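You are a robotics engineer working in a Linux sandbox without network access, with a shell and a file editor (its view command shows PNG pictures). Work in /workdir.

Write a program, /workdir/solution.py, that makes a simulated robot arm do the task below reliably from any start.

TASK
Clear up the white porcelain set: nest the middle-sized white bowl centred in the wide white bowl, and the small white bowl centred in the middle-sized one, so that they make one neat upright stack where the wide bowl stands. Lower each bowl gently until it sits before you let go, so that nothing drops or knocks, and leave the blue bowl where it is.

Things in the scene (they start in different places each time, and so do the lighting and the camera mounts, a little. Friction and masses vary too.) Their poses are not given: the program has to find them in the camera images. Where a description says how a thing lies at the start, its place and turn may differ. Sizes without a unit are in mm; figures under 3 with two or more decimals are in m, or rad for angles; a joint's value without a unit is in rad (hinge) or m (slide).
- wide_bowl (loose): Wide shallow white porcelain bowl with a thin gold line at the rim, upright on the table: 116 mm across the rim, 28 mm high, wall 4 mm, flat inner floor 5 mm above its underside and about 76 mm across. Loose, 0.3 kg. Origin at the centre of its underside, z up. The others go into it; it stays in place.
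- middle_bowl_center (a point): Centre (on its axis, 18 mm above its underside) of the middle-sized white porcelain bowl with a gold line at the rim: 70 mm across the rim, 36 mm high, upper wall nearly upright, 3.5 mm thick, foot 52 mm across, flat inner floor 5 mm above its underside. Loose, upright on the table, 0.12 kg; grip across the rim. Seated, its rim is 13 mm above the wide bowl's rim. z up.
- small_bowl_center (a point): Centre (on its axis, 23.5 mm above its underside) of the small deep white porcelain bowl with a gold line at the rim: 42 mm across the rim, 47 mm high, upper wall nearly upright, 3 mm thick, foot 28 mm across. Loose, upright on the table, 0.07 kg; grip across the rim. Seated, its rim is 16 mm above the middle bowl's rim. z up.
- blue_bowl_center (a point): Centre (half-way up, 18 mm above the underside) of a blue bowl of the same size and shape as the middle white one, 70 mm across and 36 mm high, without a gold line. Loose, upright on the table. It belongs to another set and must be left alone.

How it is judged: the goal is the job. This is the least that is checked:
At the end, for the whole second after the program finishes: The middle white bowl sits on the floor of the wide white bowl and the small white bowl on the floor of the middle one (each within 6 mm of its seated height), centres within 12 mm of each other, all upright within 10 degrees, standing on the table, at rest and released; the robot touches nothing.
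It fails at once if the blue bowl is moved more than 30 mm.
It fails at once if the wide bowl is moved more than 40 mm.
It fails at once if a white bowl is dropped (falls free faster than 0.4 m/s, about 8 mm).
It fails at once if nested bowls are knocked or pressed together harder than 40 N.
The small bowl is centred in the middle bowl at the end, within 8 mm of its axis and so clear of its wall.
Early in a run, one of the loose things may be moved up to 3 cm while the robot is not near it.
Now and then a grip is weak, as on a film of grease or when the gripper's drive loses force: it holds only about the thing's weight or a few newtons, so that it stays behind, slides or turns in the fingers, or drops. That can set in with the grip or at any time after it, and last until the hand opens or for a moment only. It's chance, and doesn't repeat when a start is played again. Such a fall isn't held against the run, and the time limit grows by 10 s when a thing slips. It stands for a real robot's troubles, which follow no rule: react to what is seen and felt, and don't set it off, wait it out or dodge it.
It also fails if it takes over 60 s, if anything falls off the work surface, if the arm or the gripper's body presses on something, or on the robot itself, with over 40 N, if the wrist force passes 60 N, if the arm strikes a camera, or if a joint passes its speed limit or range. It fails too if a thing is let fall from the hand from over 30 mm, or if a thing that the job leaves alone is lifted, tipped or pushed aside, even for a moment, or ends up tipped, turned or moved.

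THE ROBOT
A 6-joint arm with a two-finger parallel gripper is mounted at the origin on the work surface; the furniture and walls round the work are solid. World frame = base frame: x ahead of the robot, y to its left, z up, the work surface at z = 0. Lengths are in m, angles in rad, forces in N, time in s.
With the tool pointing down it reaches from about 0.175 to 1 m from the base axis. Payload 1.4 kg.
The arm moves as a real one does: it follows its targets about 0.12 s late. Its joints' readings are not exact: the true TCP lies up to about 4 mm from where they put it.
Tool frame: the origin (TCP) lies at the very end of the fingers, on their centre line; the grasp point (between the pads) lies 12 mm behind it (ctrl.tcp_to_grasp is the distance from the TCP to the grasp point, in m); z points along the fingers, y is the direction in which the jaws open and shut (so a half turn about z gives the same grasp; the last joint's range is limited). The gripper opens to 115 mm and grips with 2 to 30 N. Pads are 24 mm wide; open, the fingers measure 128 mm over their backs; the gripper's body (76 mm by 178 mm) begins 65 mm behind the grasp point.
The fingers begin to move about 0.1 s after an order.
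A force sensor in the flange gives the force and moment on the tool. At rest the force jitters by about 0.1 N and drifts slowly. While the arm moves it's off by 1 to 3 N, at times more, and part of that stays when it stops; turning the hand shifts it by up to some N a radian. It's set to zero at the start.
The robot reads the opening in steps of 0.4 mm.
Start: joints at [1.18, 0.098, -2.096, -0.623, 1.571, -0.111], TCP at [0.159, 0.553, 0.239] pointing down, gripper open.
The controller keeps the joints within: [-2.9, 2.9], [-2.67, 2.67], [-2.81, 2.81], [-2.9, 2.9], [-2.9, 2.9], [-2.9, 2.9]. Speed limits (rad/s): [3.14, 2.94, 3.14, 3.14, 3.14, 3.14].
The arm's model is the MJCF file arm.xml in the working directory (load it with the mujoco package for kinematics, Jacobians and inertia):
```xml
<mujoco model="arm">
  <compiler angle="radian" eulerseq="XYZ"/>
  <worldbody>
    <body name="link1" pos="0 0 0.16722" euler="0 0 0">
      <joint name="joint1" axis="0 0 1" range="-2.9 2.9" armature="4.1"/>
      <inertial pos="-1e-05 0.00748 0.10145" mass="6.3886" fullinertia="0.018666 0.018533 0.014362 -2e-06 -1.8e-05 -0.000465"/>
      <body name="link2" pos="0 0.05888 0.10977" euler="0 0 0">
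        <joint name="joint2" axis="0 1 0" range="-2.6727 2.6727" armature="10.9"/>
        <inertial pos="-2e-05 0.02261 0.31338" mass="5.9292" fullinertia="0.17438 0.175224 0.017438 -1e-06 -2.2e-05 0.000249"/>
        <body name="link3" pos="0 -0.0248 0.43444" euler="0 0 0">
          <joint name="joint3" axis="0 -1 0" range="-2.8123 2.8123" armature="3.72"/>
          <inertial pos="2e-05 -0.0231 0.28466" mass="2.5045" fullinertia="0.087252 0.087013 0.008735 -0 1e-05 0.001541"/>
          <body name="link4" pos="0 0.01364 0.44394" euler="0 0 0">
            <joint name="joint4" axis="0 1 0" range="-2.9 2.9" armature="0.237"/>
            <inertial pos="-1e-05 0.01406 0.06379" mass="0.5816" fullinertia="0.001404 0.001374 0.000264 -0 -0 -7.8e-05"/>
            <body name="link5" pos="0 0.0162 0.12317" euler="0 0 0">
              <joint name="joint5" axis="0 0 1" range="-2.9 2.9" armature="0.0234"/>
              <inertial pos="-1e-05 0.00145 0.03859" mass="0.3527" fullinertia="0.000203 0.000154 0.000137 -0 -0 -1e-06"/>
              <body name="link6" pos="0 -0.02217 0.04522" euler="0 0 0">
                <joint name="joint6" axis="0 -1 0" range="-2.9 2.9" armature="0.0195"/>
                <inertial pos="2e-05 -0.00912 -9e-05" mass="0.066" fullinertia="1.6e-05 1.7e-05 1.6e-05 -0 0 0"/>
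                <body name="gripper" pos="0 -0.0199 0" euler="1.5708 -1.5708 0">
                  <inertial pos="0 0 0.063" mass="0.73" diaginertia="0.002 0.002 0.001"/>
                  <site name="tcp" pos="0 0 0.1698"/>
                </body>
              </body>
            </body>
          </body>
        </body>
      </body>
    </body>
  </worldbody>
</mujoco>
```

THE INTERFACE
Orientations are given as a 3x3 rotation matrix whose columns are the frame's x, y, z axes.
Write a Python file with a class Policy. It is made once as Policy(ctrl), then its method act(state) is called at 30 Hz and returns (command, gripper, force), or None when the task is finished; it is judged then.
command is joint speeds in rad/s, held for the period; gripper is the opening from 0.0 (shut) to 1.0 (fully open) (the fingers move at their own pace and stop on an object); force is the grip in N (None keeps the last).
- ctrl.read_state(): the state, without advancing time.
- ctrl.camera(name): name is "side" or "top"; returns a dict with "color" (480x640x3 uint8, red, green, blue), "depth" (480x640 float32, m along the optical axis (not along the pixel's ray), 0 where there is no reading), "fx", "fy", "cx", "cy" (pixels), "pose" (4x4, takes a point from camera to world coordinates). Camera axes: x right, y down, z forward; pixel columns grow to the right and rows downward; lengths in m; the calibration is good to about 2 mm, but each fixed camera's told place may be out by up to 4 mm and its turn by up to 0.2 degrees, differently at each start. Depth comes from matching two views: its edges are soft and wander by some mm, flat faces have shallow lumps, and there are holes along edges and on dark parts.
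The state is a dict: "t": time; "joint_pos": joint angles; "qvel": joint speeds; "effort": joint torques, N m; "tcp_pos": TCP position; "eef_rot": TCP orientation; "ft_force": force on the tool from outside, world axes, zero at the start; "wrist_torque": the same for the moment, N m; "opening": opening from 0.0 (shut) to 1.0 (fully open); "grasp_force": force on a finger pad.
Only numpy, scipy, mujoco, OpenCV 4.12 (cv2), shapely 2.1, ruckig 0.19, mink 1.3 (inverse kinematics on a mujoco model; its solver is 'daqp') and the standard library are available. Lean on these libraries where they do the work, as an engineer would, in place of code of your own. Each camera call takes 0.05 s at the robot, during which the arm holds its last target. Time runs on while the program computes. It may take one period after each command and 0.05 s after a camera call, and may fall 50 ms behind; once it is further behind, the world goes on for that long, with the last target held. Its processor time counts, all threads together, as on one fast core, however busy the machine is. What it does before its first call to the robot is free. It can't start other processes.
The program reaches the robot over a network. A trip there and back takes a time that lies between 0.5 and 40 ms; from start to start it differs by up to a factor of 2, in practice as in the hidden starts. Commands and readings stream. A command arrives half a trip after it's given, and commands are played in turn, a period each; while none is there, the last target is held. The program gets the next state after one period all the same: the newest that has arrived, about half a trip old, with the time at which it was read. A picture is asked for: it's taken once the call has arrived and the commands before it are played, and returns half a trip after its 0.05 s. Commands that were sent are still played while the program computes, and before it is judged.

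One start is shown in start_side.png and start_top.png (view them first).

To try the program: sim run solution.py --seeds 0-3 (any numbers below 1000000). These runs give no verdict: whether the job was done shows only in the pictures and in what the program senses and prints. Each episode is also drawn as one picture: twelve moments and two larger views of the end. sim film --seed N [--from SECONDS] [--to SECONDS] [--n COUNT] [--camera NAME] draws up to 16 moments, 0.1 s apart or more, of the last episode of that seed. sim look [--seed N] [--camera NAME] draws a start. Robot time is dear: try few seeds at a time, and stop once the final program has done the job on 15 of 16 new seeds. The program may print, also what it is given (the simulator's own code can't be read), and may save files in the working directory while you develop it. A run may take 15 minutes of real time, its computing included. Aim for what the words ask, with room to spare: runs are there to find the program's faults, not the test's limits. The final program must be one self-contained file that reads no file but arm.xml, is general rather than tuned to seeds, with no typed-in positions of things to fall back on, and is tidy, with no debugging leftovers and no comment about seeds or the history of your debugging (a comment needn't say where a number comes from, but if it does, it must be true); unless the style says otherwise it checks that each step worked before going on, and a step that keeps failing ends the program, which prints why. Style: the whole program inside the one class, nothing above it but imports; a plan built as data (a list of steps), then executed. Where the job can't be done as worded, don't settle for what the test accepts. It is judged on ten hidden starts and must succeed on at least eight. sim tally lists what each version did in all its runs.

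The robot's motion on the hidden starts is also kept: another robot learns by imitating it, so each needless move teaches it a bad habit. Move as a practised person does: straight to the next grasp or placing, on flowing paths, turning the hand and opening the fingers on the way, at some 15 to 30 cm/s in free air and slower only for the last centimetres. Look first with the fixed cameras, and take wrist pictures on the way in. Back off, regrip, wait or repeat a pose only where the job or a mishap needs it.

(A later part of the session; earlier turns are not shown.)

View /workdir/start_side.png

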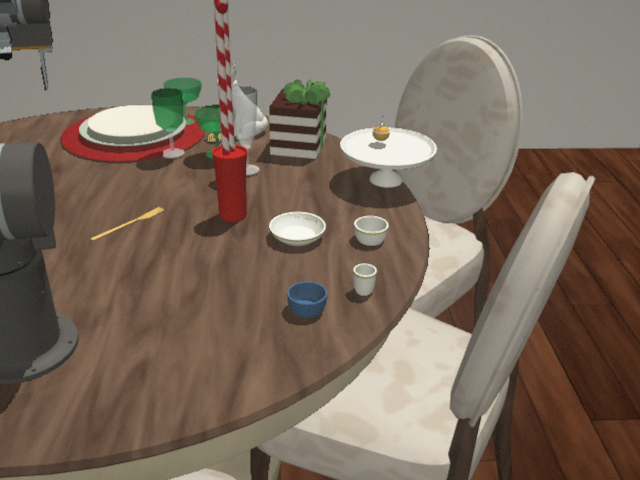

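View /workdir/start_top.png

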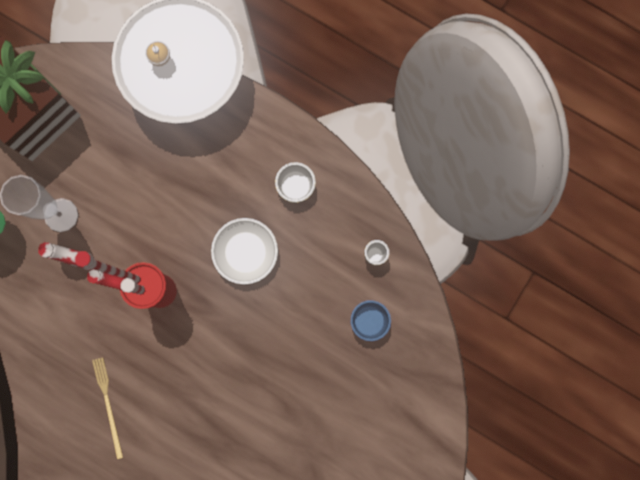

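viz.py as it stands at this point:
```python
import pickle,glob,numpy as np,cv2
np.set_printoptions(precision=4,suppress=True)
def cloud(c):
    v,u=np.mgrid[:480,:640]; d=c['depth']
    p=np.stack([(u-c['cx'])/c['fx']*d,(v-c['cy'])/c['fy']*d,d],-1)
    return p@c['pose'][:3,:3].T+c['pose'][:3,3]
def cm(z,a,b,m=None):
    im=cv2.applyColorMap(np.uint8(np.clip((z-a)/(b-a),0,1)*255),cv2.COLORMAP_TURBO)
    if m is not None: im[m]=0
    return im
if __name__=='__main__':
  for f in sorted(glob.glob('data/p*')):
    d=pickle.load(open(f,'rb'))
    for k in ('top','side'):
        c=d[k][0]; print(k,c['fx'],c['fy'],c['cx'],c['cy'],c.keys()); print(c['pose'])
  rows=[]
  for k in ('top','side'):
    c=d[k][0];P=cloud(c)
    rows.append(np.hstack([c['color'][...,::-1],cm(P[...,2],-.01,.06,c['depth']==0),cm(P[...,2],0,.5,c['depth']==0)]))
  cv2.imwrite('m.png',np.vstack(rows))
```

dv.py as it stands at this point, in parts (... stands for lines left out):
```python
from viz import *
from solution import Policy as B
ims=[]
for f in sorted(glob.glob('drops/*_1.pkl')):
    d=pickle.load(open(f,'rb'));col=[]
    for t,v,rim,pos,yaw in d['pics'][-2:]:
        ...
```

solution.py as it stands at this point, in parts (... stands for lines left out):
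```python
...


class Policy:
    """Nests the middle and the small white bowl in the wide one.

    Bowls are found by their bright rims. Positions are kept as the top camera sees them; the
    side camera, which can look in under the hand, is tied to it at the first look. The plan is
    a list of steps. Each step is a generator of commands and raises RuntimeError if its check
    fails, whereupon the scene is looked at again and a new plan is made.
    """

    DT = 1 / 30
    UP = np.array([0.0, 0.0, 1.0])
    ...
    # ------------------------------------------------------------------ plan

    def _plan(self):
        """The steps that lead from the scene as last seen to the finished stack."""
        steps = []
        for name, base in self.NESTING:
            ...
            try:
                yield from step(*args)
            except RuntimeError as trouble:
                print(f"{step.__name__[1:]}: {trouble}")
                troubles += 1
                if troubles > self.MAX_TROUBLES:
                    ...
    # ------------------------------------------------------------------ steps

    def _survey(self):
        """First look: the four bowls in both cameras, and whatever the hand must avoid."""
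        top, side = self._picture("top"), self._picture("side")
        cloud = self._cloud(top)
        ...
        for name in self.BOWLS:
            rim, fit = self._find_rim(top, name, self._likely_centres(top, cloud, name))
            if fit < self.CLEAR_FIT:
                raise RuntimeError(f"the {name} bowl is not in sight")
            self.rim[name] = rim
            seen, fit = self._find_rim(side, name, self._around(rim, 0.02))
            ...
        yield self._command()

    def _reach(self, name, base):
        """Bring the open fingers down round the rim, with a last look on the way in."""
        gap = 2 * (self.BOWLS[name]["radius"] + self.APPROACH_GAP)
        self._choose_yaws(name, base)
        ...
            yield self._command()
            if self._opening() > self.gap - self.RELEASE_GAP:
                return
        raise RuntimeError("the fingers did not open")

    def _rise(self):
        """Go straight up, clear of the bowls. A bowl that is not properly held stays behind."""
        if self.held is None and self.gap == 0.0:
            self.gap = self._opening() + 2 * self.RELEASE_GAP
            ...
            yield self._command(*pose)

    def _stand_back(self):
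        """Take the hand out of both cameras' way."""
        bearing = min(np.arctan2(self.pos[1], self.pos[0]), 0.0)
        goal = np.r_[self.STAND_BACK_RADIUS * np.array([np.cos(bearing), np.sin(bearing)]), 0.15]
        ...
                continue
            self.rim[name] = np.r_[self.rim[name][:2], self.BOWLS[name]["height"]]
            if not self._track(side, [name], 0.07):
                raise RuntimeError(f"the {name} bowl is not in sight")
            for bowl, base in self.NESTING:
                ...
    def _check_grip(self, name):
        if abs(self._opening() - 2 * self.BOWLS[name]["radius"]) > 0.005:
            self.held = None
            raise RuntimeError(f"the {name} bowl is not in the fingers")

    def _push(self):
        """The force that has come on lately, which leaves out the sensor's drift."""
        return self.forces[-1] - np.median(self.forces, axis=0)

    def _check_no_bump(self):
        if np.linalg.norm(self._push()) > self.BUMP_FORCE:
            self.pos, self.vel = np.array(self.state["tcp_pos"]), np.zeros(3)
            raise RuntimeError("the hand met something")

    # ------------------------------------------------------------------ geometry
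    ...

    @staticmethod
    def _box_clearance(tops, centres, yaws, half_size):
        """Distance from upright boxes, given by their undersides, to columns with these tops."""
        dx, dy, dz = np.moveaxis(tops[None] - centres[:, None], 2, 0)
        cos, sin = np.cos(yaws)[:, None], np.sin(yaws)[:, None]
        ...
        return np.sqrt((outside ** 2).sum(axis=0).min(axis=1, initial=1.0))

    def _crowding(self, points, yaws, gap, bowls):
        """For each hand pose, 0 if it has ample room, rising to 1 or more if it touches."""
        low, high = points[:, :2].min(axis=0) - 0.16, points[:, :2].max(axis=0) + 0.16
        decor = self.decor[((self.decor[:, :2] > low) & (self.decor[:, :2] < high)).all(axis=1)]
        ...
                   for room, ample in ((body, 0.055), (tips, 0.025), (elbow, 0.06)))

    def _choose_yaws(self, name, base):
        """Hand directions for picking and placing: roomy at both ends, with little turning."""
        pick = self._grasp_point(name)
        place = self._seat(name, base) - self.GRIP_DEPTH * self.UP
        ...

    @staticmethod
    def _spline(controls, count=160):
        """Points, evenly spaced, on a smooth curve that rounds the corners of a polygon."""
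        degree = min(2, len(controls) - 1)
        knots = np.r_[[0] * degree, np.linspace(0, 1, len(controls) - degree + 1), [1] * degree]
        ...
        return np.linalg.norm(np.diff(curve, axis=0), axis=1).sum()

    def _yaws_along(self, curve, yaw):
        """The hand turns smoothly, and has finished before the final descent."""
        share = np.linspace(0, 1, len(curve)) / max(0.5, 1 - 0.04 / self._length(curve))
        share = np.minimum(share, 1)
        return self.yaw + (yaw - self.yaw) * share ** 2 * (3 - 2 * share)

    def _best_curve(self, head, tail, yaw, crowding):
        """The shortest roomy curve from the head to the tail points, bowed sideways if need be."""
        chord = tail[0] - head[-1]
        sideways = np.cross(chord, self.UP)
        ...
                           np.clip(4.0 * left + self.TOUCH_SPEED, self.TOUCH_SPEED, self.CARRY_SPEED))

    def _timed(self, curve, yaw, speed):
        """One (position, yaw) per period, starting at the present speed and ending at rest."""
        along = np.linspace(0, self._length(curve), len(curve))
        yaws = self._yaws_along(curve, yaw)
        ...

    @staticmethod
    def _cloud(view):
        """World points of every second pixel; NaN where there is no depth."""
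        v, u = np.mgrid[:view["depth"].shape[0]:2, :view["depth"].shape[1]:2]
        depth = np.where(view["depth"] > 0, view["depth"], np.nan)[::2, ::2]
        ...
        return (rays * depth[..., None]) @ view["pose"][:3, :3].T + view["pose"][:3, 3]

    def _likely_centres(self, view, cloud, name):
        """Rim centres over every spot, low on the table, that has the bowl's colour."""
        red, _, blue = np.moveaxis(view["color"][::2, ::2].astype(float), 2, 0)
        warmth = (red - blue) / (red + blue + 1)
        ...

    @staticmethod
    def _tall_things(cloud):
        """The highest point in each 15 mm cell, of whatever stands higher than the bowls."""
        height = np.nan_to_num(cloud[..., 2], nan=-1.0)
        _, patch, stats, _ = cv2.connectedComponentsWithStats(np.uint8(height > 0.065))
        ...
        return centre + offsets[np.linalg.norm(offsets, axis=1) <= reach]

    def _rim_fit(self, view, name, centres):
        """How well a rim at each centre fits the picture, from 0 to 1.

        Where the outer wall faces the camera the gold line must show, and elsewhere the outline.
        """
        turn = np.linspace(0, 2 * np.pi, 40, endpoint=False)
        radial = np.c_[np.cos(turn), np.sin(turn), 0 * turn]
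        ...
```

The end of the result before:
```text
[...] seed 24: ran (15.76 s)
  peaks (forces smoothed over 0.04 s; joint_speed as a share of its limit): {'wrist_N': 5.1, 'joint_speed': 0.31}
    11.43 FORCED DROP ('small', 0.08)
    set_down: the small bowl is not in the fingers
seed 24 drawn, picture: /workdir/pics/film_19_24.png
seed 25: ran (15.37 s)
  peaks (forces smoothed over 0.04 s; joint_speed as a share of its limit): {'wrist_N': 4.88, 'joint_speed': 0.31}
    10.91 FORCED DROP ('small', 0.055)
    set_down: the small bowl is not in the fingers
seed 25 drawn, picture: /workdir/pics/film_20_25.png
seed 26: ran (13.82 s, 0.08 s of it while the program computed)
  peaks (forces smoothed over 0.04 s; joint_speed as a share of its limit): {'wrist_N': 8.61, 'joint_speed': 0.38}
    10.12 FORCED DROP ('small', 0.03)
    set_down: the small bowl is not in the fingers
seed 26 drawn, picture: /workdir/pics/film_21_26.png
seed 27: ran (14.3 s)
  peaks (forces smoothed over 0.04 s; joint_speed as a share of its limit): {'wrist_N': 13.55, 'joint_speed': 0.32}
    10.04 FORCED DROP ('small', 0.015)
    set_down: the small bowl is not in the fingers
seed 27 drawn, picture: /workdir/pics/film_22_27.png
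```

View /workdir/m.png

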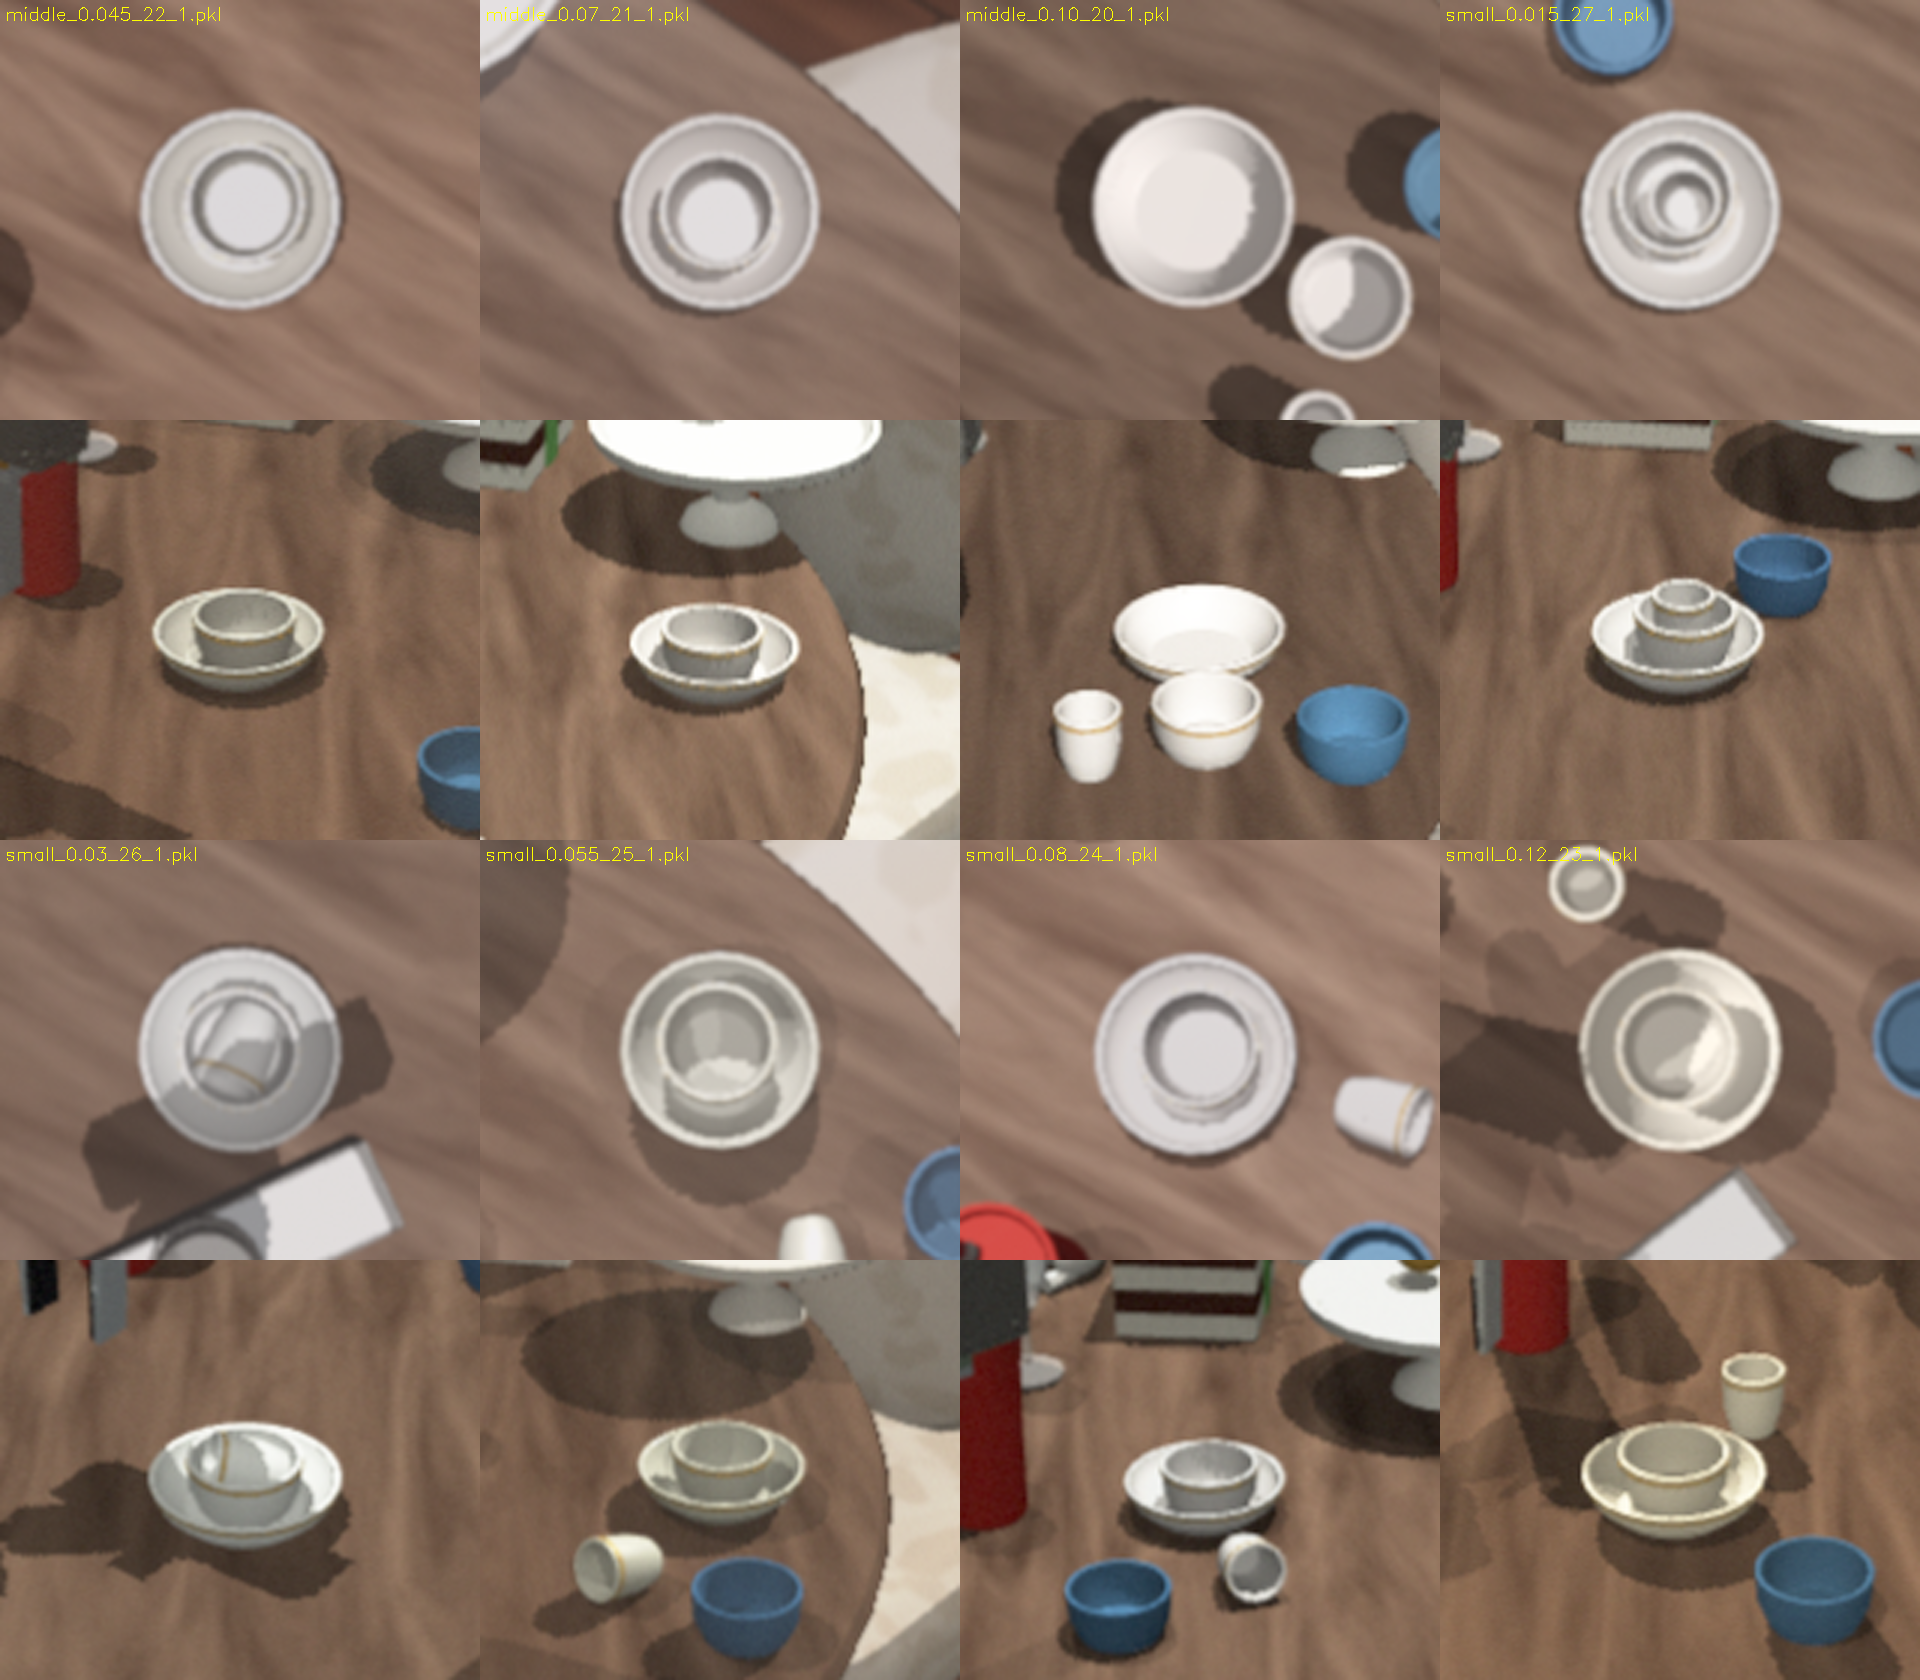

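```bash
cd /workdir; cp solution.py v1.py; cat > solution.py <<'E'
from collections import deque

import cv2
import mink
import mujoco
import numpy as np
from scipy.interpolate import BSpline
from scipy.spatial.transform import Rotation


class Policy:
    """Nests the middle and the small white bowl in the wide one.

    A bowl's place is the centre of its rim, as the top camera sees it. The side camera, which
    can look in under the hand, is tied to the top one at the first look.

    The plan is a list of steps. Each step is a generator of commands and raises RuntimeError if
    its check fails, whereupon the robot looks again and plans anew from what it sees.
    """

    DT = 1 / 30
    UP = np.array([0.0, 0.0, 1.0])

    BOWLS = {
        "wide": dict(radius=0.058, height=0.028),
        "middle": dict(radius=0.035, height=0.036),
        "small": dict(radius=0.021, height=0.047),
        "blue": dict(radius=0.035, height=0.036),
    }
    NESTING = {"middle": "wide", "small": "middle"}     # bowl -> its base, in working order
    CENTRING = {"middle": 0.008, "small": 0.0055}       # how far from its seat a bowl may sit
    FLOOR = 0.005               # inner floor of a bowl above its underside
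    GOLD_BELOW_RIM = 0.0037
    CLEAR_FIT = 0.5             # a rim that fits a picture so well is believed anywhere,
    PARTIAL_FIT = 0.25          # and one that fits so well, close to where it is expected

    STROKE = 0.115
    PAD_HALF_WIDTH = 0.012
    FINGER_THICKNESS = 0.0065
    BODY_HALF_SIZES = ((0.038, 0.089), (0.065, 0.02))   # gripper body, and the bracket on it
    BODY_ABOVE_TCP = 0.077
    INNER_RADIUS = 0.27         # nearer the base than this, the elbow folds to its limit
    STAND_BACK_RADIUS = 0.33
    HOVER_HEIGHT = 0.11

    GRIP_DEPTH = 0.012          # fingertips below the rim
    APPROACH_GAP = 0.013        # between pad and rim, on each side
    RELEASE_GAP = 0.005
    GRIP_FORCE = 10.0
    PINCH_FORCE = 2.0           # light enough to let a bowl swing between the pads
    TOUCH_FORCE = 3.2
    BUMP_FORCE = 8.0

    TRAVEL_SPEED = 0.29
    CARRY_SPEED = 0.22
    TOUCH_SPEED = 0.012
    TURN_SPEED = 1.5
    ACCELERATION = 0.8
    MAX_TROUBLES = 5

    def __init__(self, ctrl):
        self.ctrl = ctrl
        model = mujoco.MjModel.from_xml_path("arm.xml")
        self.arm = mink.Configuration(model)
        self.tcp_task = mink.FrameTask("tcp", "site", position_cost=1.0, orientation_cost=0.3)
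        self.limits = [mink.ConfigurationLimit(model),
                       mink.VelocityLimit(model, {f"joint{i}": 2.2 for i in range(1, 7)})]

        self.state = ctrl.read_state()
        self.forces = deque(maxlen=11)
        self.arm.update(self.state["joint_pos"])

        # What is commanded: the hand's pose and velocity, the jaws' opening and force.
        self.pos = np.array(self.state["tcp_pos"])
        self.yaw = np.arctan2(self.state["eef_rot"][1, 0], self.state["eef_rot"][0, 0])
        self.vel = np.zeros(3)
        self.gap = self.STROKE
        self.force = self.GRIP_FORCE

        # What is known of the scene.
        self.rim = {}                   # bowl -> centre of its rim, where it last rested
        self.lying = {}                 # bowl on its side -> direction of its opening
        self.held = None
        self.decor = None               # tops of the tall things on the table
        self.side_camera = None
        self.shifts = []                # (place, top camera's reading minus side camera's)
        self.hand_error = np.zeros(3)   # where the hand would be seen minus where it is sent
        self.pick_yaw = self.place_yaw = self.yaw

        self.commands = self._execute()

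    def act(self, state):
        self.state = state
        self.forces.append(np.array(state["ft_force"]))
        return next(self.commands, None)

    # ---------------------------------------------------------------- plan

    def _plan(self):
        """The steps that lead from the scene as last seen to the finished stack."""
        for name in self.lying:
            return [(self._stand_up, name), (self._release, name), (self._rise,),
                    (self._look_again, name)]
        steps = []
        for name in self.NESTING:
            if name == self.held:
                steps += [(self._set_down, name), (self._release, name)]
            elif not self._is_nested(name):
                steps += [(self._reach, name), (self._grip, name),
                          (self._set_down, name), (self._release, name)]
        return steps + [(self._rise,), (self._check_stack,)]

    def _execute(self):
        plan = [(self._survey,)]
        troubles = 0
        while plan:
            step, *args = plan.pop(0)
            try:
                yield from step(*args)
            except RuntimeError as trouble:
                print(f"{step.__name__[1:]}: {trouble}")
                troubles += 1
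                if troubles > self.MAX_TROUBLES:
                    print("giving up: the steps keep failing")
                    return
                plan = [(step,)] if step == self._survey else [(self._rise,), (self._look_again, *args)]
            else:
                if step in (self._survey, self._look_again):
                    plan = self._plan()

    # ---------------------------------------------------------------- steps

    def _survey(self):
        """First look: the four bowls in both cameras, and whatever the hand must avoid."""
        top, side = self._picture("top"), self._picture("side")
        cloud = self._cloud(top)
        self.shifts = []
        for name in self.BOWLS:
            rim, fit = self._find_rim(top, name, self._likely_centres(top, cloud, name))
            if fit < self.CLEAR_FIT:
                raise RuntimeError(f"the {name} bowl is not in sight")
            self.rim[name] = rim
            seen, fit = self._find_rim(side, name, self._around(rim, 0.02))
            if fit > self.CLEAR_FIT and name != "blue":
                self.shifts.append((rim, rim - seen))
        if not self.shifts:
            raise RuntimeError("the side camera sees no white bowl")
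        # Both cameras are a little off. The side one is trusted less along its line of sight.
        shift = self._side_shift(self.rim["middle"])
        across = side["pose"][:3, 0] * (1, 1, 0)
        self.hand_error = 0.2 * shift + 0.3 * across * (across @ shift)
        self.side_camera = side["pose"][:3, 3]
        self.decor = self._tall_things(cloud)
        yield self._command()

    def _reach(self, name):
        """Bring the open fingers down round the rim, with a last look on the way in."""
        self._choose_yaws(name)
        for command in self._approach(name):
            yield command
            if self.vel[2] < 0 and np.linalg.norm(self.pos - self._tcp_at(self.rim[name])) < 0.07:
                break
        before = dict(self.rim)
        self._look(self.BOWLS, needed=name)
        if self.NESTING[name] in self.NESTING:
            self._check_nested(self.NESTING[name])
        if any(np.linalg.norm(self.rim[n] - before[n]) > 0.008 for n in before):
            self._choose_yaws(name)
        yield from self._approach(name)

    def _grip(self, name):
        """Close on the rim. How far the fingers shift the bowl shows how far the hand was off."""
        yield from self._close(name, self.GRIP_FORCE)
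        before, base = self.rim[name], self.NESTING[name]
        self._look([name, base], needed=base)
        jaws = self._tool_frame(self.yaw)[:, 1]
        self.hand_error = self.hand_error + jaws * (jaws @ (self.rim[name] - before))
        self.held = name

    def _set_down(self, name):
        """Carry the bowl over its base and lower it until it sits."""
        goal = self._tcp_at(self._seat(name))
        for pose in self._carry_path(name, goal):
            yield self._command(*pose)
            self._check_grip(name)
            # A bowl that has slid down in the fingers touches early, by up to the grip's depth.
            if self.vel[2] < 0 and self.state["tcp_pos"][2] - goal[2] < self.GRIP_DEPTH:
                if self._push()[2] > self.TOUCH_FORCE:
                    break
            else:
                self._check_no_bump()
        self.rim[name] = self._seat(name)
        yield self._command(np.r_[self.pos[:2], self.state["tcp_pos"][2] + 0.0003], self.yaw)

    def _release(self, name):
        self.held = None
        self.gap = 2 * (self.BOWLS[name]["radius"] + self.RELEASE_GAP)
        for _ in range(30):
            yield self._command()
            if self._opening() > self.gap - self.RELEASE_GAP:
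                return
        raise RuntimeError("the fingers did not open")

    def _rise(self):
        """Go straight up, clear of the bowls. A bowl that is not properly held stays behind."""
        if self.held is None and self.gap == 0.0:
            self.gap = min(self._opening() + 2 * self.RELEASE_GAP, self.STROKE)
            if self.state["grasp_force"] > 0.1:
                yield from self._wait(0.25)
        if self.pos[2] < self.HOVER_HEIGHT - 0.005:
            drift = self.pos + 0.1 * self.vel * (1, 1, 0) + 0.002 * self.UP
            curve = self._spline([self.pos, drift, np.r_[drift[:2], self.HOVER_HEIGHT]])
            for pose in self._timed(curve, self.yaw, self.CARRY_SPEED):
                yield self._command(*pose)

    def _check_stack(self):
        side = self._picture("side")
        for name in ["wide", *self.NESTING]:
            if not self._track(side, name, 0.008):
                raise RuntimeError(f"the {name} bowl is not seen in the stack")
        for name in self.NESTING:
            self._check_nested(name)
        yield self._command()

    # ---------------------------------------------------------------- steps after a mishap

    def _look_again(self, name=None):
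        """Find the bowls anew. A glance will do if the one in question has stayed in its place."""
        yield from self._wait(0.2)
        side = self._picture("side")
        fits = {n: self._track(side, n, 0.02) for n in self.BOWLS if n != self.held}
        if name in fits and fits[name] > self.CLEAR_FIT and all(fits.values()) and not self.lying:
            return
        yield from self._stand_back()
        top, side = self._picture("top"), self._picture("side")
        self.lying = {}
        for other in fits:
            self._search(other, top, side)

    def _stand_back(self):
        """Take the hand out of both cameras' way."""
        bearing = min(np.arctan2(self.pos[1], self.pos[0]), 0.0) - 0.2
        goal = np.r_[self.STAND_BACK_RADIUS * np.array([np.cos(bearing), np.sin(bearing)]), 0.15]
        if np.linalg.norm(self.pos[:2]) > self.STAND_BACK_RADIUS + 0.01:
            curve = self._best_curve([self.pos], [goal], self.yaw,
                                     lambda p, y: self._crowding(p, y, self.gap, self.BOWLS))
            for pose in self._timed(curve, self.yaw, self.TRAVEL_SPEED):
                yield self._command(*pose)
        yield from self._wait(0.2)

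    def _stand_up(self, name):
        """Pinch a lying bowl by its rim and raise that, so that the bowl swings upright."""
        bowl, axis = self.BOWLS[name], self.lying[name]
        turn = np.arctan2(axis[1], axis[0]) - self.yaw
        self.pick_yaw = self.yaw + (turn + np.pi / 2) % np.pi - np.pi / 2
        start = self._tcp_at(self.rim[name])
        others = [n for n in self.BOWLS if n != name]
        if self._crowding(start[None], np.array([self.pick_yaw]), self._approach_gap(name), others) > 0.9:
            raise RuntimeError(f"there is no room to grip the lying {name} bowl")
        yield from self._approach(name)
        yield from self._close(name, self.PINCH_FORCE)
        self.rim[name] = np.r_[(self.rim[name] - 0.6 * bowl["height"] * axis)[:2], bowl["height"]]
        end = self._tcp_at(self.rim[name])
        curve = self._spline([start, np.r_[start[:2], end[2] + 0.004], end + 0.008 * self.UP, end])
        for pose in self._timed(curve, self.yaw, 0.04):
            yield self._command(*pose)
            self._check_grip(name)
        yield from self._wait(0.2)
        if self._track(self._picture("side"), name, 0.01):
            del self.lying[name]
            return
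        for pose in self._timed(curve[::-1], self.yaw, 0.04):
            yield self._command(*pose)
        raise RuntimeError(f"the {name} bowl did not swing upright")

    # ---------------------------------------------------------------- parts of steps, and checks

    def _approach(self, name):
        gap = self._approach_gap(name)
        for pose in self._reach_path(name, gap):
            if self.pos[2] > max(rim[2] for rim in self.rim.values()) + 0.015:
                self.gap = gap
            yield self._command(*pose)
            self._check_no_bump()

    def _close(self, name, force):
        yield self._command()
        self.gap, self.force = 0.0, force
        width = 2 * self.BOWLS[name]["radius"]
        for _ in range(24):
            yield self._command()
            if self.state["grasp_force"] > 0.6 * force and self._opening() < width + 0.002:
                return self._check_grip(name)
        raise RuntimeError(f"no firm grip on the {name} bowl")

    def _wait(self, seconds):
        for _ in range(round(seconds / self.DT)):
            yield self._command()

    def _opening(self):
        return self.state["opening"] * self.STROKE

    def _push(self):
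        """The force that has come on lately, which leaves out the sensor's drift."""
        return self.forces[-1] - np.median(self.forces, axis=0)

    def _is_nested(self, name):
        return np.linalg.norm(self.rim[name] - self._seat(name)) < self.CENTRING[name]

    def _check_nested(self, name):
        if not self._is_nested(name):
            raise RuntimeError(f"the {name} bowl is not centred in the {self.NESTING[name]} one")

    def _check_grip(self, name):
        if self._opening() < 2 * self.BOWLS[name]["radius"] - 0.005:
            self.held = None
            raise RuntimeError(f"the {name} bowl is not in the fingers")

    def _check_no_bump(self):
        if np.linalg.norm(self._push()) > self.BUMP_FORCE:
            self.pos, self.vel = np.array(self.state["tcp_pos"]), np.zeros(3)
            self.forces.clear()
            raise RuntimeError("the hand met something")

    # ---------------------------------------------------------------- geometry

    def _seat(self, name):
        """Where a bowl's rim is when it sits centred in its base."""
        base = self.NESTING[name]
        rise = self.FLOOR + self.BOWLS[name]["height"] - self.BOWLS[base]["height"]
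        return self.rim[base] + rise * self.UP

    def _in_base(self, name):
        base = self.NESTING[name]
        return np.linalg.norm((self.rim[name] - self.rim[base])[:2]) < self.BOWLS[base]["radius"]

    def _tcp_at(self, rim):
        """Where to send the TCP to have this rim centre between the pads."""
        return rim - self.GRIP_DEPTH * self.UP - self.hand_error

    def _approach_gap(self, name):
        spare = self.APPROACH_GAP / 2 if self._in_base(name) else self.APPROACH_GAP
        return 2 * (self.BOWLS[name]["radius"] + spare)

    @staticmethod
    def _tool_frame(yaw):
        return Rotation.from_euler("xz", [np.pi, yaw]).as_matrix()

    @staticmethod
    def _circle(count):
        turn = np.linspace(0, 2 * np.pi, count, endpoint=False)
        return np.c_[np.cos(turn), np.sin(turn), np.zeros(count)]

    @staticmethod
    def _box_clearance(tops, centres, yaws, half_size):
        """Distance from upright boxes, given by their undersides, to columns with these tops."""
        dx, dy, dz = np.moveaxis(tops[None] - centres[:, None], 2, 0)
        cos, sin = np.cos(yaws)[:, None], np.sin(yaws)[:, None]
        outside = np.maximum([abs(cos * dx + sin * dy) - half_size[0],
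                              abs(cos * dy - sin * dx) - half_size[1], -dz], 0)
        return np.sqrt((outside ** 2).sum(axis=0).min(axis=1, initial=1.0))

    def _crowding(self, points, yaws, gap, bowls):
        """For each hand pose, 0 if it has ample room, rising to 1 or more if it touches."""
        low, high = points[:, :2].min(axis=0) - 0.16, points[:, :2].max(axis=0) + 0.16
        decor = self.decor[((self.decor[:, :2] > low) & (self.decor[:, :2] < high)).all(axis=1)]
        rims = [self.rim[n] + self.BOWLS[n]["radius"] * self._circle(24) for n in bowls]
        body = np.min([self._box_clearance(decor, points + self.BODY_ABOVE_TCP * self.UP, yaws, size)
                       for size in self.BODY_HALF_SIZES], axis=0)
        fingers = self._box_clearance(np.vstack([decor, *rims]), points, yaws,
                                      (self.PAD_HALF_WIDTH, gap / 2 + self.FINGER_THICKNESS))
        elbow = np.linalg.norm(points[:, :2], axis=1) - self.INNER_RADIUS
        return sum(np.maximum(1 - room / ample, 0) ** 2
                   for room, ample in ((body, 0.055), (fingers, 0.025), (elbow, 0.06)))

    def _choose_yaws(self, name):
        """Hand directions for picking and placing: roomy at both ends, with little turning."""
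        pick, place = self._tcp_at(self.rim[name]), self._tcp_at(self._seat(name))
        swing = np.arctan2(pick[1], pick[0]) - np.arctan2(self.pos[1], self.pos[0])
        turns = np.radians(np.arange(-135, 136, 7.5))
        turns = turns[abs(self.arm.q[5] - turns) < 2.2]
        yaws = self.yaw + swing + turns
        others = [n for n in self.BOWLS if n != name]
        gap = self._approach_gap(name)
        at_pick = self._crowding(np.tile(pick, (len(yaws), 1)), yaws, gap, others)
        at_place = self._crowding(np.tile(place, (len(yaws), 1)), yaws, gap,
                                  [n for n in others if n != self.NESTING[name]])
        sight = pick - self.side_camera
        hiding = np.sin(yaws - np.arctan2(sight[1], sight[0])) ** 4     # a finger before the rim
        cost = ((at_pick + 0.04 * abs(turns) + 0.08 * hiding)[:, None] + at_place[None]
                + 0.12 * abs(yaws[:, None] - yaws[None]))
        i, j = np.unravel_index(cost.argmin(), cost.shape)
        self.pick_yaw, self.place_yaw = yaws[i], yaws[j]

    # ---------------------------------------------------------------- paths

    @staticmethod
    def _spline(controls, count=160):
        """Points, evenly spaced, on a smooth curve that rounds the corners of a polygon."""
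        knots = np.r_[0, 0, np.linspace(0, 1, len(controls) - 1), 1, 1]
        fine = BSpline(knots, np.array(controls), 2)(np.linspace(0, 1, 3 * count))
        along = np.r_[0, np.cumsum(np.linalg.norm(np.diff(fine, axis=0), axis=1))]
        even = np.linspace(0, along[-1], count)
        return np.column_stack([np.interp(even, along, axis) for axis in fine.T])

    @staticmethod
    def _length(curve):
        return np.linalg.norm(np.diff(curve, axis=0), axis=1).sum()

    def _yaws_along(self, curve, yaw):
        """The hand turns smoothly, and has finished before the final descent."""
        share = np.linspace(0, 1, len(curve)) / max(0.5, 1 - 0.04 / self._length(curve))
        share = np.minimum(share, 1)
        return self.yaw + (yaw - self.yaw) * share ** 2 * (3 - 2 * share)

    def _best_curve(self, head, tail, yaw, crowding):
        """The shortest roomy curve from the head to the tail points, bowed sideways if need be."""
        chord = tail[0] - head[-1]
        sideways = np.cross(chord, self.UP)
        sideways /= max(np.linalg.norm(sideways), 0.06)
        best, best_cost = None, np.inf
        for bow in sorted(0.03 * np.arange(-8, 9), key=abs):
            controls = head + [head[-1] + chord / 2 + bow * sideways] + tail
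            curve = self._spline(controls, 30)
            cost = self._length(curve)
            if cost < best_cost:
                cost *= 1 + 12 * (crowding(curve, self._yaws_along(curve, yaw)) ** 2).mean()
            if cost < best_cost:
                best, best_cost = controls, cost
            if np.linalg.norm(chord) < 0.04:
                break
        return self._spline(best)

    def _reach_path(self, name, gap):
        goal = self._tcp_at(self.rim[name])
        others = [n for n in self.BOWLS if n != name]
        if self.vel[2] < -0.02:     # already on the way down: bend the rest towards the goal
            curve = self._spline([self.pos, self.pos + 0.05 * self.vel, goal + 0.04 * self.UP,
                                  goal + 0.015 * self.UP, goal])
        else:
            cruise_z = max(goal[2] + 0.08, max(rim[2] for rim in self.rim.values()) + 0.045)
            head = [self.pos]
            if self.pos[2] < cruise_z - 0.02:
                head += [self.pos + 0.005 * self.UP, np.r_[self.pos[:2], cruise_z]]
            tail = [np.r_[goal[:2], min(cruise_z, head[-1][2])], goal + 0.005 * self.UP, goal]
            curve = self._best_curve(head, tail, self.pick_yaw,
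                                     lambda p, y: self._crowding(p, y, gap, others))
        left = np.linspace(self._length(curve), 0, len(curve))
        return self._timed(curve, self.pick_yaw, np.minimum(self.TRAVEL_SPEED, 0.04 + 3.5 * left))

    def _carry_path(self, name, goal):
        """A low arc, round other bowls rather than over them, that ends a little below the goal."""
        bowl, base = self.BOWLS[name], self.NESTING[name]
        beside = [n for n in self.BOWLS if n not in (name, base, "wide")]

        def crowding(points, yaws):
            total = self._crowding(points, yaws, 2 * bowl["radius"], beside)
            for other in beside:
                room = (np.linalg.norm(points[:, :2] - self.rim[other][:2], axis=1)
                        - bowl["radius"] - self.BOWLS[other]["radius"])
                total += 0.5 * np.clip(1 - room / 0.025, 0, 1.5)
            return total

        if self._in_base(name) and self.pos[2] < goal[2] + 0.01:
            lift = 0.012
        else:
            lift = self.BOWLS[base]["height"] - self.FLOOR + 0.022
        head = [self.pos, np.r_[self.pos[:2], goal[2] + lift]]
        tail = [goal + lift * self.UP, goal + 0.1 * lift * self.UP, goal - 0.004 * self.UP]
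        curve = self._best_curve(head, tail, self.place_yaw, crowding)
        left = np.maximum(np.linspace(self._length(curve), 0, len(curve)) - 0.007, 0)
        return self._timed(curve, self.place_yaw,
                           np.minimum(self.CARRY_SPEED, self.TOUCH_SPEED + 4.0 * left))

    def _timed(self, curve, yaw, speed):
        """One (position, yaw) per period, starting at the present speed and ending at rest."""
        along = np.linspace(0, self._length(curve), len(curve))
        yaws = self._yaws_along(curve, yaw)
        heading = np.gradient(curve, along, axis=0)
        bend = np.linalg.norm(np.gradient(heading, along, axis=0), axis=1)
        limit = np.minimum(speed, np.sqrt(1.5 * self.ACCELERATION / (bend + 1e-6)))
        limit = np.minimum(limit, self.TURN_SPEED / (abs(np.gradient(yaws, along)) + 1e-6))
        limit[0], limit[-1] = max(self.vel @ heading[0], 0.0), 0.0
        reachable = limit ** 2 + 2 * self.ACCELERATION * abs(along[:, None] - along)
        speeds = np.sqrt(reachable.min(axis=1))
        times = np.r_[0, np.cumsum(2 * np.diff(along) / (speeds[1:] + speeds[:-1]))]
        ticks = np.arange(self.DT, times[-1] + 2 * self.DT, self.DT)
        points = np.column_stack([np.interp(ticks, times, axis) for axis in curve.T])
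        return zip(points, np.interp(ticks, times, yaws))

    def _command(self, pos=None, yaw=None):
        """The command that takes the arm's target to this pose in one period, or holds it."""
        pos, yaw = (self.pos, self.yaw) if pos is None else (pos, yaw)
        self.vel, self.pos, self.yaw = (pos - self.pos) / self.DT, pos, yaw
        rotation = mink.SO3.from_matrix(self._tool_frame(yaw))
        self.tcp_task.set_target(mink.SE3.from_rotation_and_translation(rotation, pos))
        speeds = mink.solve_ik(self.arm, [self.tcp_task], self.DT, "daqp", damping=1e-6,
                               limits=self.limits)
        self.arm.integrate_inplace(speeds, self.DT)
        return speeds, self.gap / self.STROKE, self.force

    # ---------------------------------------------------------------- vision

    def _picture(self, camera):
        """A camera's view, with maps of whiteness and blueness, which shadows hardly change."""
        view = dict(self.ctrl.camera(camera), name=camera)
        color = view["color"].astype(np.float32)
        tone = color[..., 2] / (color[..., 0] + 20)
        view["white"] = np.maximum(np.minimum(tone, 2 - tone), 0.4)
        view["blue"] = np.clip(tone, 0.9, 1.3)
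        return view

    @staticmethod
    def _project(view, points):
        local = (points - view["pose"][:3, 3]) @ view["pose"][:3, :3]
        return local[..., :2] / local[..., 2:] * (view["fx"], view["fy"]) + (view["cx"], view["cy"])

    @staticmethod
    def _cloud(view):
        """World points of every second pixel; NaN where there is no depth."""
        depth = np.where(view["depth"] > 0, view["depth"], np.nan)[::2, ::2]
        v, u = 2 * np.indices(depth.shape)
        rays = np.dstack([(u - view["cx"]) / view["fx"], (v - view["cy"]) / view["fy"], np.ones_like(u)])
        return (rays * depth[..., None]) @ view["pose"][:3, :3].T + view["pose"][:3, 3]

    @staticmethod
    def _tall_things(cloud):
        """The highest point in each 15 mm cell, of whatever stands higher than the bowls."""
        height = np.nan_to_num(cloud[..., 2], nan=-1.0)
        _, patch, stats, _ = cv2.connectedComponentsWithStats(np.uint8(height > 0.065))
        speck = stats[patch, cv2.CC_STAT_AREA] < 30
        overhead = np.isin(patch, patch[height > 0.75])     # hangs above the whole arm
        points = cloud[(patch > 0) & ~speck & ~overhead]
        points = points[np.argsort(-points[:, 2])]
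        cells = np.round(points[:, :2] / 0.015) @ (1000, 1)
        return points[np.unique(cells, return_index=True)[1]]

    def _likely_centres(self, view, cloud, name):
        """Rim centres over every spot, low on the table, that has the bowl's colour."""
        red, _, blue = np.moveaxis(view["color"][::2, ::2].astype(float), 2, 0)
        warmth = (red - blue) / (red + blue + 1)
        coloured = warmth < -0.1 if name == "blue" else abs(warmth) < 0.1
        spots = cloud[coloured & (cloud[..., 2] > -0.015) & (cloud[..., 2] < 0.06)]
        spots[:, 2] = self.BOWLS[name]["height"]
        return spots

    @staticmethod
    def _around(centre, reach):
        """A level disc of points, 2 mm apart."""
        count = int(np.ceil(reach / 0.002))
        steps = 0.002 * np.arange(-count, count + 1)
        offsets = np.stack(np.meshgrid(steps, steps, [0.0]), axis=-1).reshape(-1, 3)
        return centre + offsets[np.linalg.norm(offsets, axis=1) < reach + 1e-6]

    def _rim_fit(self, view, name, centres, axis=UP):
        """How well a rim at each centre fits the picture, from 0 to 1.

        Where the outer wall faces the camera the gold line must show, and elsewhere the outline.
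        """
        radial = Rotation.align_vectors([axis], [self.UP])[0].apply(self._circle(40))
        middle = centres.mean(axis=0)
        sight = view["pose"][:3, 3] - middle
        facing = radial @ sight / np.linalg.norm(sight) > 0.3
        ring = self.BOWLS[name]["radius"] * radial - np.outer(facing, self.GOLD_BELOW_RIM * axis)
        tangent = (self._project(view, middle + ring + 0.001 * np.cross(axis, radial))
                   - self._project(view, middle + ring))
        normal = tangent[:, ::-1] * (-1, 1) / np.linalg.norm(tangent, axis=1, keepdims=True)
        normal *= np.where(facing, 1.8, 1.2)[:, None]
        pixels = self._project(view, centres[:, None] + ring)
        image = view["blue" if name == "blue" else "white"]
        inner, line, outer = (cv2.remap(image, np.float32(pixels + side * normal), None, cv2.INTER_LINEAR)
                              for side in (-1, 0, 1))
        contrast = np.where(facing, (inner + outer) / 2 - line - abs(inner - outer) / 4, inner - outer)
        if name == "blue":
            contrast = contrast[:, ~facing]
        return np.tanh(np.maximum(contrast, 0) / 0.2).mean(axis=1)

    def _find_rim(self, view, name, centres):
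        """The upright rim's centre near the best of these guesses, and how well it fits."""
        if not len(centres):
            return None, 0.0
        for scale in (0.4, 0.1, 0.0):
            fit = self._rim_fit(view, name, centres)
            centre = centres[fit.argmax()]
            centres = centre + scale * self._around(np.zeros(3), 0.008)
        return centre, fit.max()

    def _find_lying(self, top, side, name, spots):
        """Fit, rim centre and axis of a bowl that lies on its side over some of these spots."""
        bowl = self.BOWLS[name]
        shift = self._side_shift(spots.mean(axis=0))

        def best(centres, heading):
            axis = np.array([np.cos(heading), np.sin(heading), 0.12])
            axis /= np.linalg.norm(axis)
            centres = centres + 0.6 * bowl["height"] * axis
            centres[:, 2] = bowl["radius"]
            fit = self._rim_fit(top, name, centres, axis) + self._rim_fit(side, name, centres - shift, axis)
            return fit.max(), centres[fit.argmax()], axis, heading

        _, centre, axis, heading = max((best(spots, h) for h in np.radians(np.arange(0, 360, 10))),
                                       key=lambda result: result[0])
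        body = centre - 0.6 * bowl["height"] * axis
        spots = body + 0.5 * self._around(np.zeros(3), 0.016)
        return max((best(spots, heading + h) for h in np.radians(np.arange(-12, 13, 2))),
                   key=lambda result: result[0])[:3]

    def _side_shift(self, point):
        """Top camera's reading minus the side camera's, from the bowls first seen near there."""
        places, shifts = np.moveaxis(np.array(self.shifts), 1, 0)
        weights = 1 / (((places - point)[:, :2] ** 2).sum(axis=1) + 0.03 ** 2)
        return weights @ shifts / weights.sum()

    def _track(self, view, name, reach):
        """Follow a bowl that may have moved this far. Returns its fit, or 0 if it does not show."""
        shift = self._side_shift(self.rim[name]) if view["name"] == "side" else np.zeros(3)
        for radius, needed in ((reach, self.CLEAR_FIT), (0.004, self.PARTIAL_FIT)):
            seen, fit = self._find_rim(view, name, self._around(self.rim[name] - shift, radius))
            if fit > needed:
                self.rim[name] = seen + shift
                return fit
        return 0.0

    def _look(self, names, needed):
        """Follow these bowls from the side, and ask the top camera if the needed one is hidden."""
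        side = self._picture("side")
        fits = {name: self._track(side, name, 0.036) for name in names}
        if not fits[needed]:
            self._track(self._picture("top"), needed, 0.036)

    def _search(self, name, top, side):
        """Find a bowl that stands on the table, sits in its base, or lies on the table."""
        spots = self._likely_centres(top, self._cloud(top), name)
        rim, fit = self._find_rim(top, name, spots)
        if fit > 1.2 * self.CLEAR_FIT:
            self.rim[name] = rim
            return
        if name in self.NESTING:
            shift = self._side_shift(self._seat(name))
            room = self.BOWLS[self.NESTING[name]]["radius"] - self.BOWLS[name]["radius"]
            rim, fit = self._find_rim(side, name, self._around(self._seat(name) - shift, room))
            if fit > (self.CLEAR_FIT if name == "small" else self.PARTIAL_FIT):
                self.rim[name] = rim + shift
                return
            stack = self.rim["wide"][:2]
            spots = spots[np.linalg.norm(spots[:, :2] - stack, axis=1) > self.BOWLS["wide"]["radius"]]
            if len(spots):
                fit, rim, axis = self._find_lying(top, side, name, spots)
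                if fit > self.PARTIAL_FIT:
                    self.rim[name], self.lying[name] = rim, axis
                    return
        raise RuntimeError(f"the {name} bowl is not seen anywhere it could be picked up from")
E
cat > off4.py <<'E'
from viz import *
import time
from solution import Policy
np.set_printoptions(precision=3,suppress=True)
class C:
    def __init__(s,st,v): s.st=st;s.v=list(v)
    def read_state(s): return s.st
    def camera(s,k): return s.v.pop(0)
class P(Policy):
    sc=[]
    def _find_rim(s,v,n,c):
        r=super()._find_rim(v,n,c); s.sc.append(round(float(r[1]),2)); return r
    def _find_lying(s,*a):
        r=super()._find_lying(*a); s.sc.append(('L',len(a[-1]),round(float(r[0]),2))); return r
ims=[]
for f in sorted(glob.glob('drops/*_1.pkl')):
    d=pickle.load(open(f,'rb'));V=[x[1] for x in d['pics']];p=P(C(d['log'][0][0],V[:2]+V[-2:]));next(p._survey())
    top,side=p._picture('top'),p._picture('side');print(f);t=time.time()
    for n in p.BOWLS:
        p.sc=[]
        try: p._search(n,top,side);print('  ',n,p.sc,p.rim[n]-p.rim['wide'],p.lying)
        except RuntimeError as e: print('  ',n,p.sc,e)
    print(time.time()-t)
    if p.lying:
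      from scipy.spatial.transform import Rotation
      ring=p.rim['small']+.021*Rotation.align_vectors([p.lying['small']],[p.UP])[0].apply(p._circle(30))
      for v,sh in((top,0),(side,p._side_shift(p.rim['small']))):
        u=p._project(v,p.rim['small']-sh);im=cv2.resize(cv2.getRectSubPix(v['color'][...,::-1].copy(),(61,61),(float(u[0]),float(u[1]))),None,fx=7,fy=7,interpolation=2)
        for q in p._project(v,np.vstack([ring,p.rim['small']-.047*p.lying['small']])-sh): cv2.circle(im,tuple(np.int32((q-u+30.5)*7)),2,(0,0,255),-1)
        ims.append(im)
cv2.imwrite('m.png',np.hstack(ims))
E
OMP_NUM_THREADS=1 python off4.py
```

View /workdir/m.png

```text
drops/middle_0.045_22_1.pkl
   wide [0.85] [0. 0. 0.] {}
   middle [0.25, 0.58] [ 0.003 -0.004  0.013] {}
   small [0.83] [-0.196 -0.281  0.019] {}
   blue [0.95] [ 0.03  -0.224  0.008] {}
0.12159180641174316
drops/middle_0.07_21_1.pkl
   wide [0.76] [0. 0. 0.] {}
   middle [0.25, 0.63] [-0.003 -0.     0.013] {}
   small [0.79] [-0.298 -0.14   0.019] {}
   blue [0.95] [-0.233  0.02   0.008] {}
0.1409010887145996
drops/middle_0.10_20_1.pkl
   wide [0.8] [0. 0. 0.] {}
   middle [0.78] [-0.055 -0.09   0.008] {}
   small [0.77] [-0.13  -0.069  0.019] {}
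   blue [0.95] [ 0.009 -0.157  0.008] {}
0.1493082046508789
drops/small_0.015_27_1.pkl
   wide [0.84] [0. 0. 0.] {}
   middle [0.23, 0.55] [0.008 0.002 0.013] {}
   small [0.3, 0.75] [ 0.002 -0.004  0.029] {}
   blue [0.96] [0.113 0.042 0.008] {}
0.15118026733398438
drops/small_0.03_26_1.pkl
   wide [0.81] [0. 0. 0.] {}
   middle [0.24, 0.51] [-0.001  0.001  0.013] {}
   small [0.28, 0.38, ('L', 1570, 0.71)] [ 0.348  0.555 -0.007] {'small': array([0.714, 0.69 , 0.119])}
   blue [0.96] [0.304 0.165 0.008] {'small': array([0.714, 0.69 , 0.119])}
0.897822380065918
drops/small_0.055_25_1.pkl
   wide [0.77] [0. 0. 0.] {}
   middle [0.26, 0.58] [0.002 0.002 0.013] {}
   small [0.48, 0.31, ('L', 1713, 0.86)] [-0.143 -0.054 -0.007] {'small': array([-0.971, -0.206,  0.119])}
   blue [0.91] [-0.09  -0.143  0.008] {'small': array([-0.971, -0.206,  0.119])}
0.8679397106170654
drops/small_0.08_24_1.pkl
   wide [0.85] [0. 0. 0.] {}
   middle [0.34, 0.59] [ 0.002 -0.004  0.013] {}
   small [0.52, 0.34, ('L', 1766, 0.98)] [-0.038 -0.126 -0.007] {'small': array([-0.307, -0.944,  0.119])}
   blue [0.95] [-0.133 -0.106  0.008] {'small': array([-0.307, -0.944,  0.119])}
1.3557407855987549
drops/small_0.12_23_1.pkl
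   wide [0.79] [0. 0. 0.] {}
   middle [0.33, 0.6] [0.    0.001 0.013] {}
   small [0.73] [0.093 0.056 0.019] {}
   blue [0.94] [ 0.009 -0.147  0.008] {}
0.08166646957397461
```

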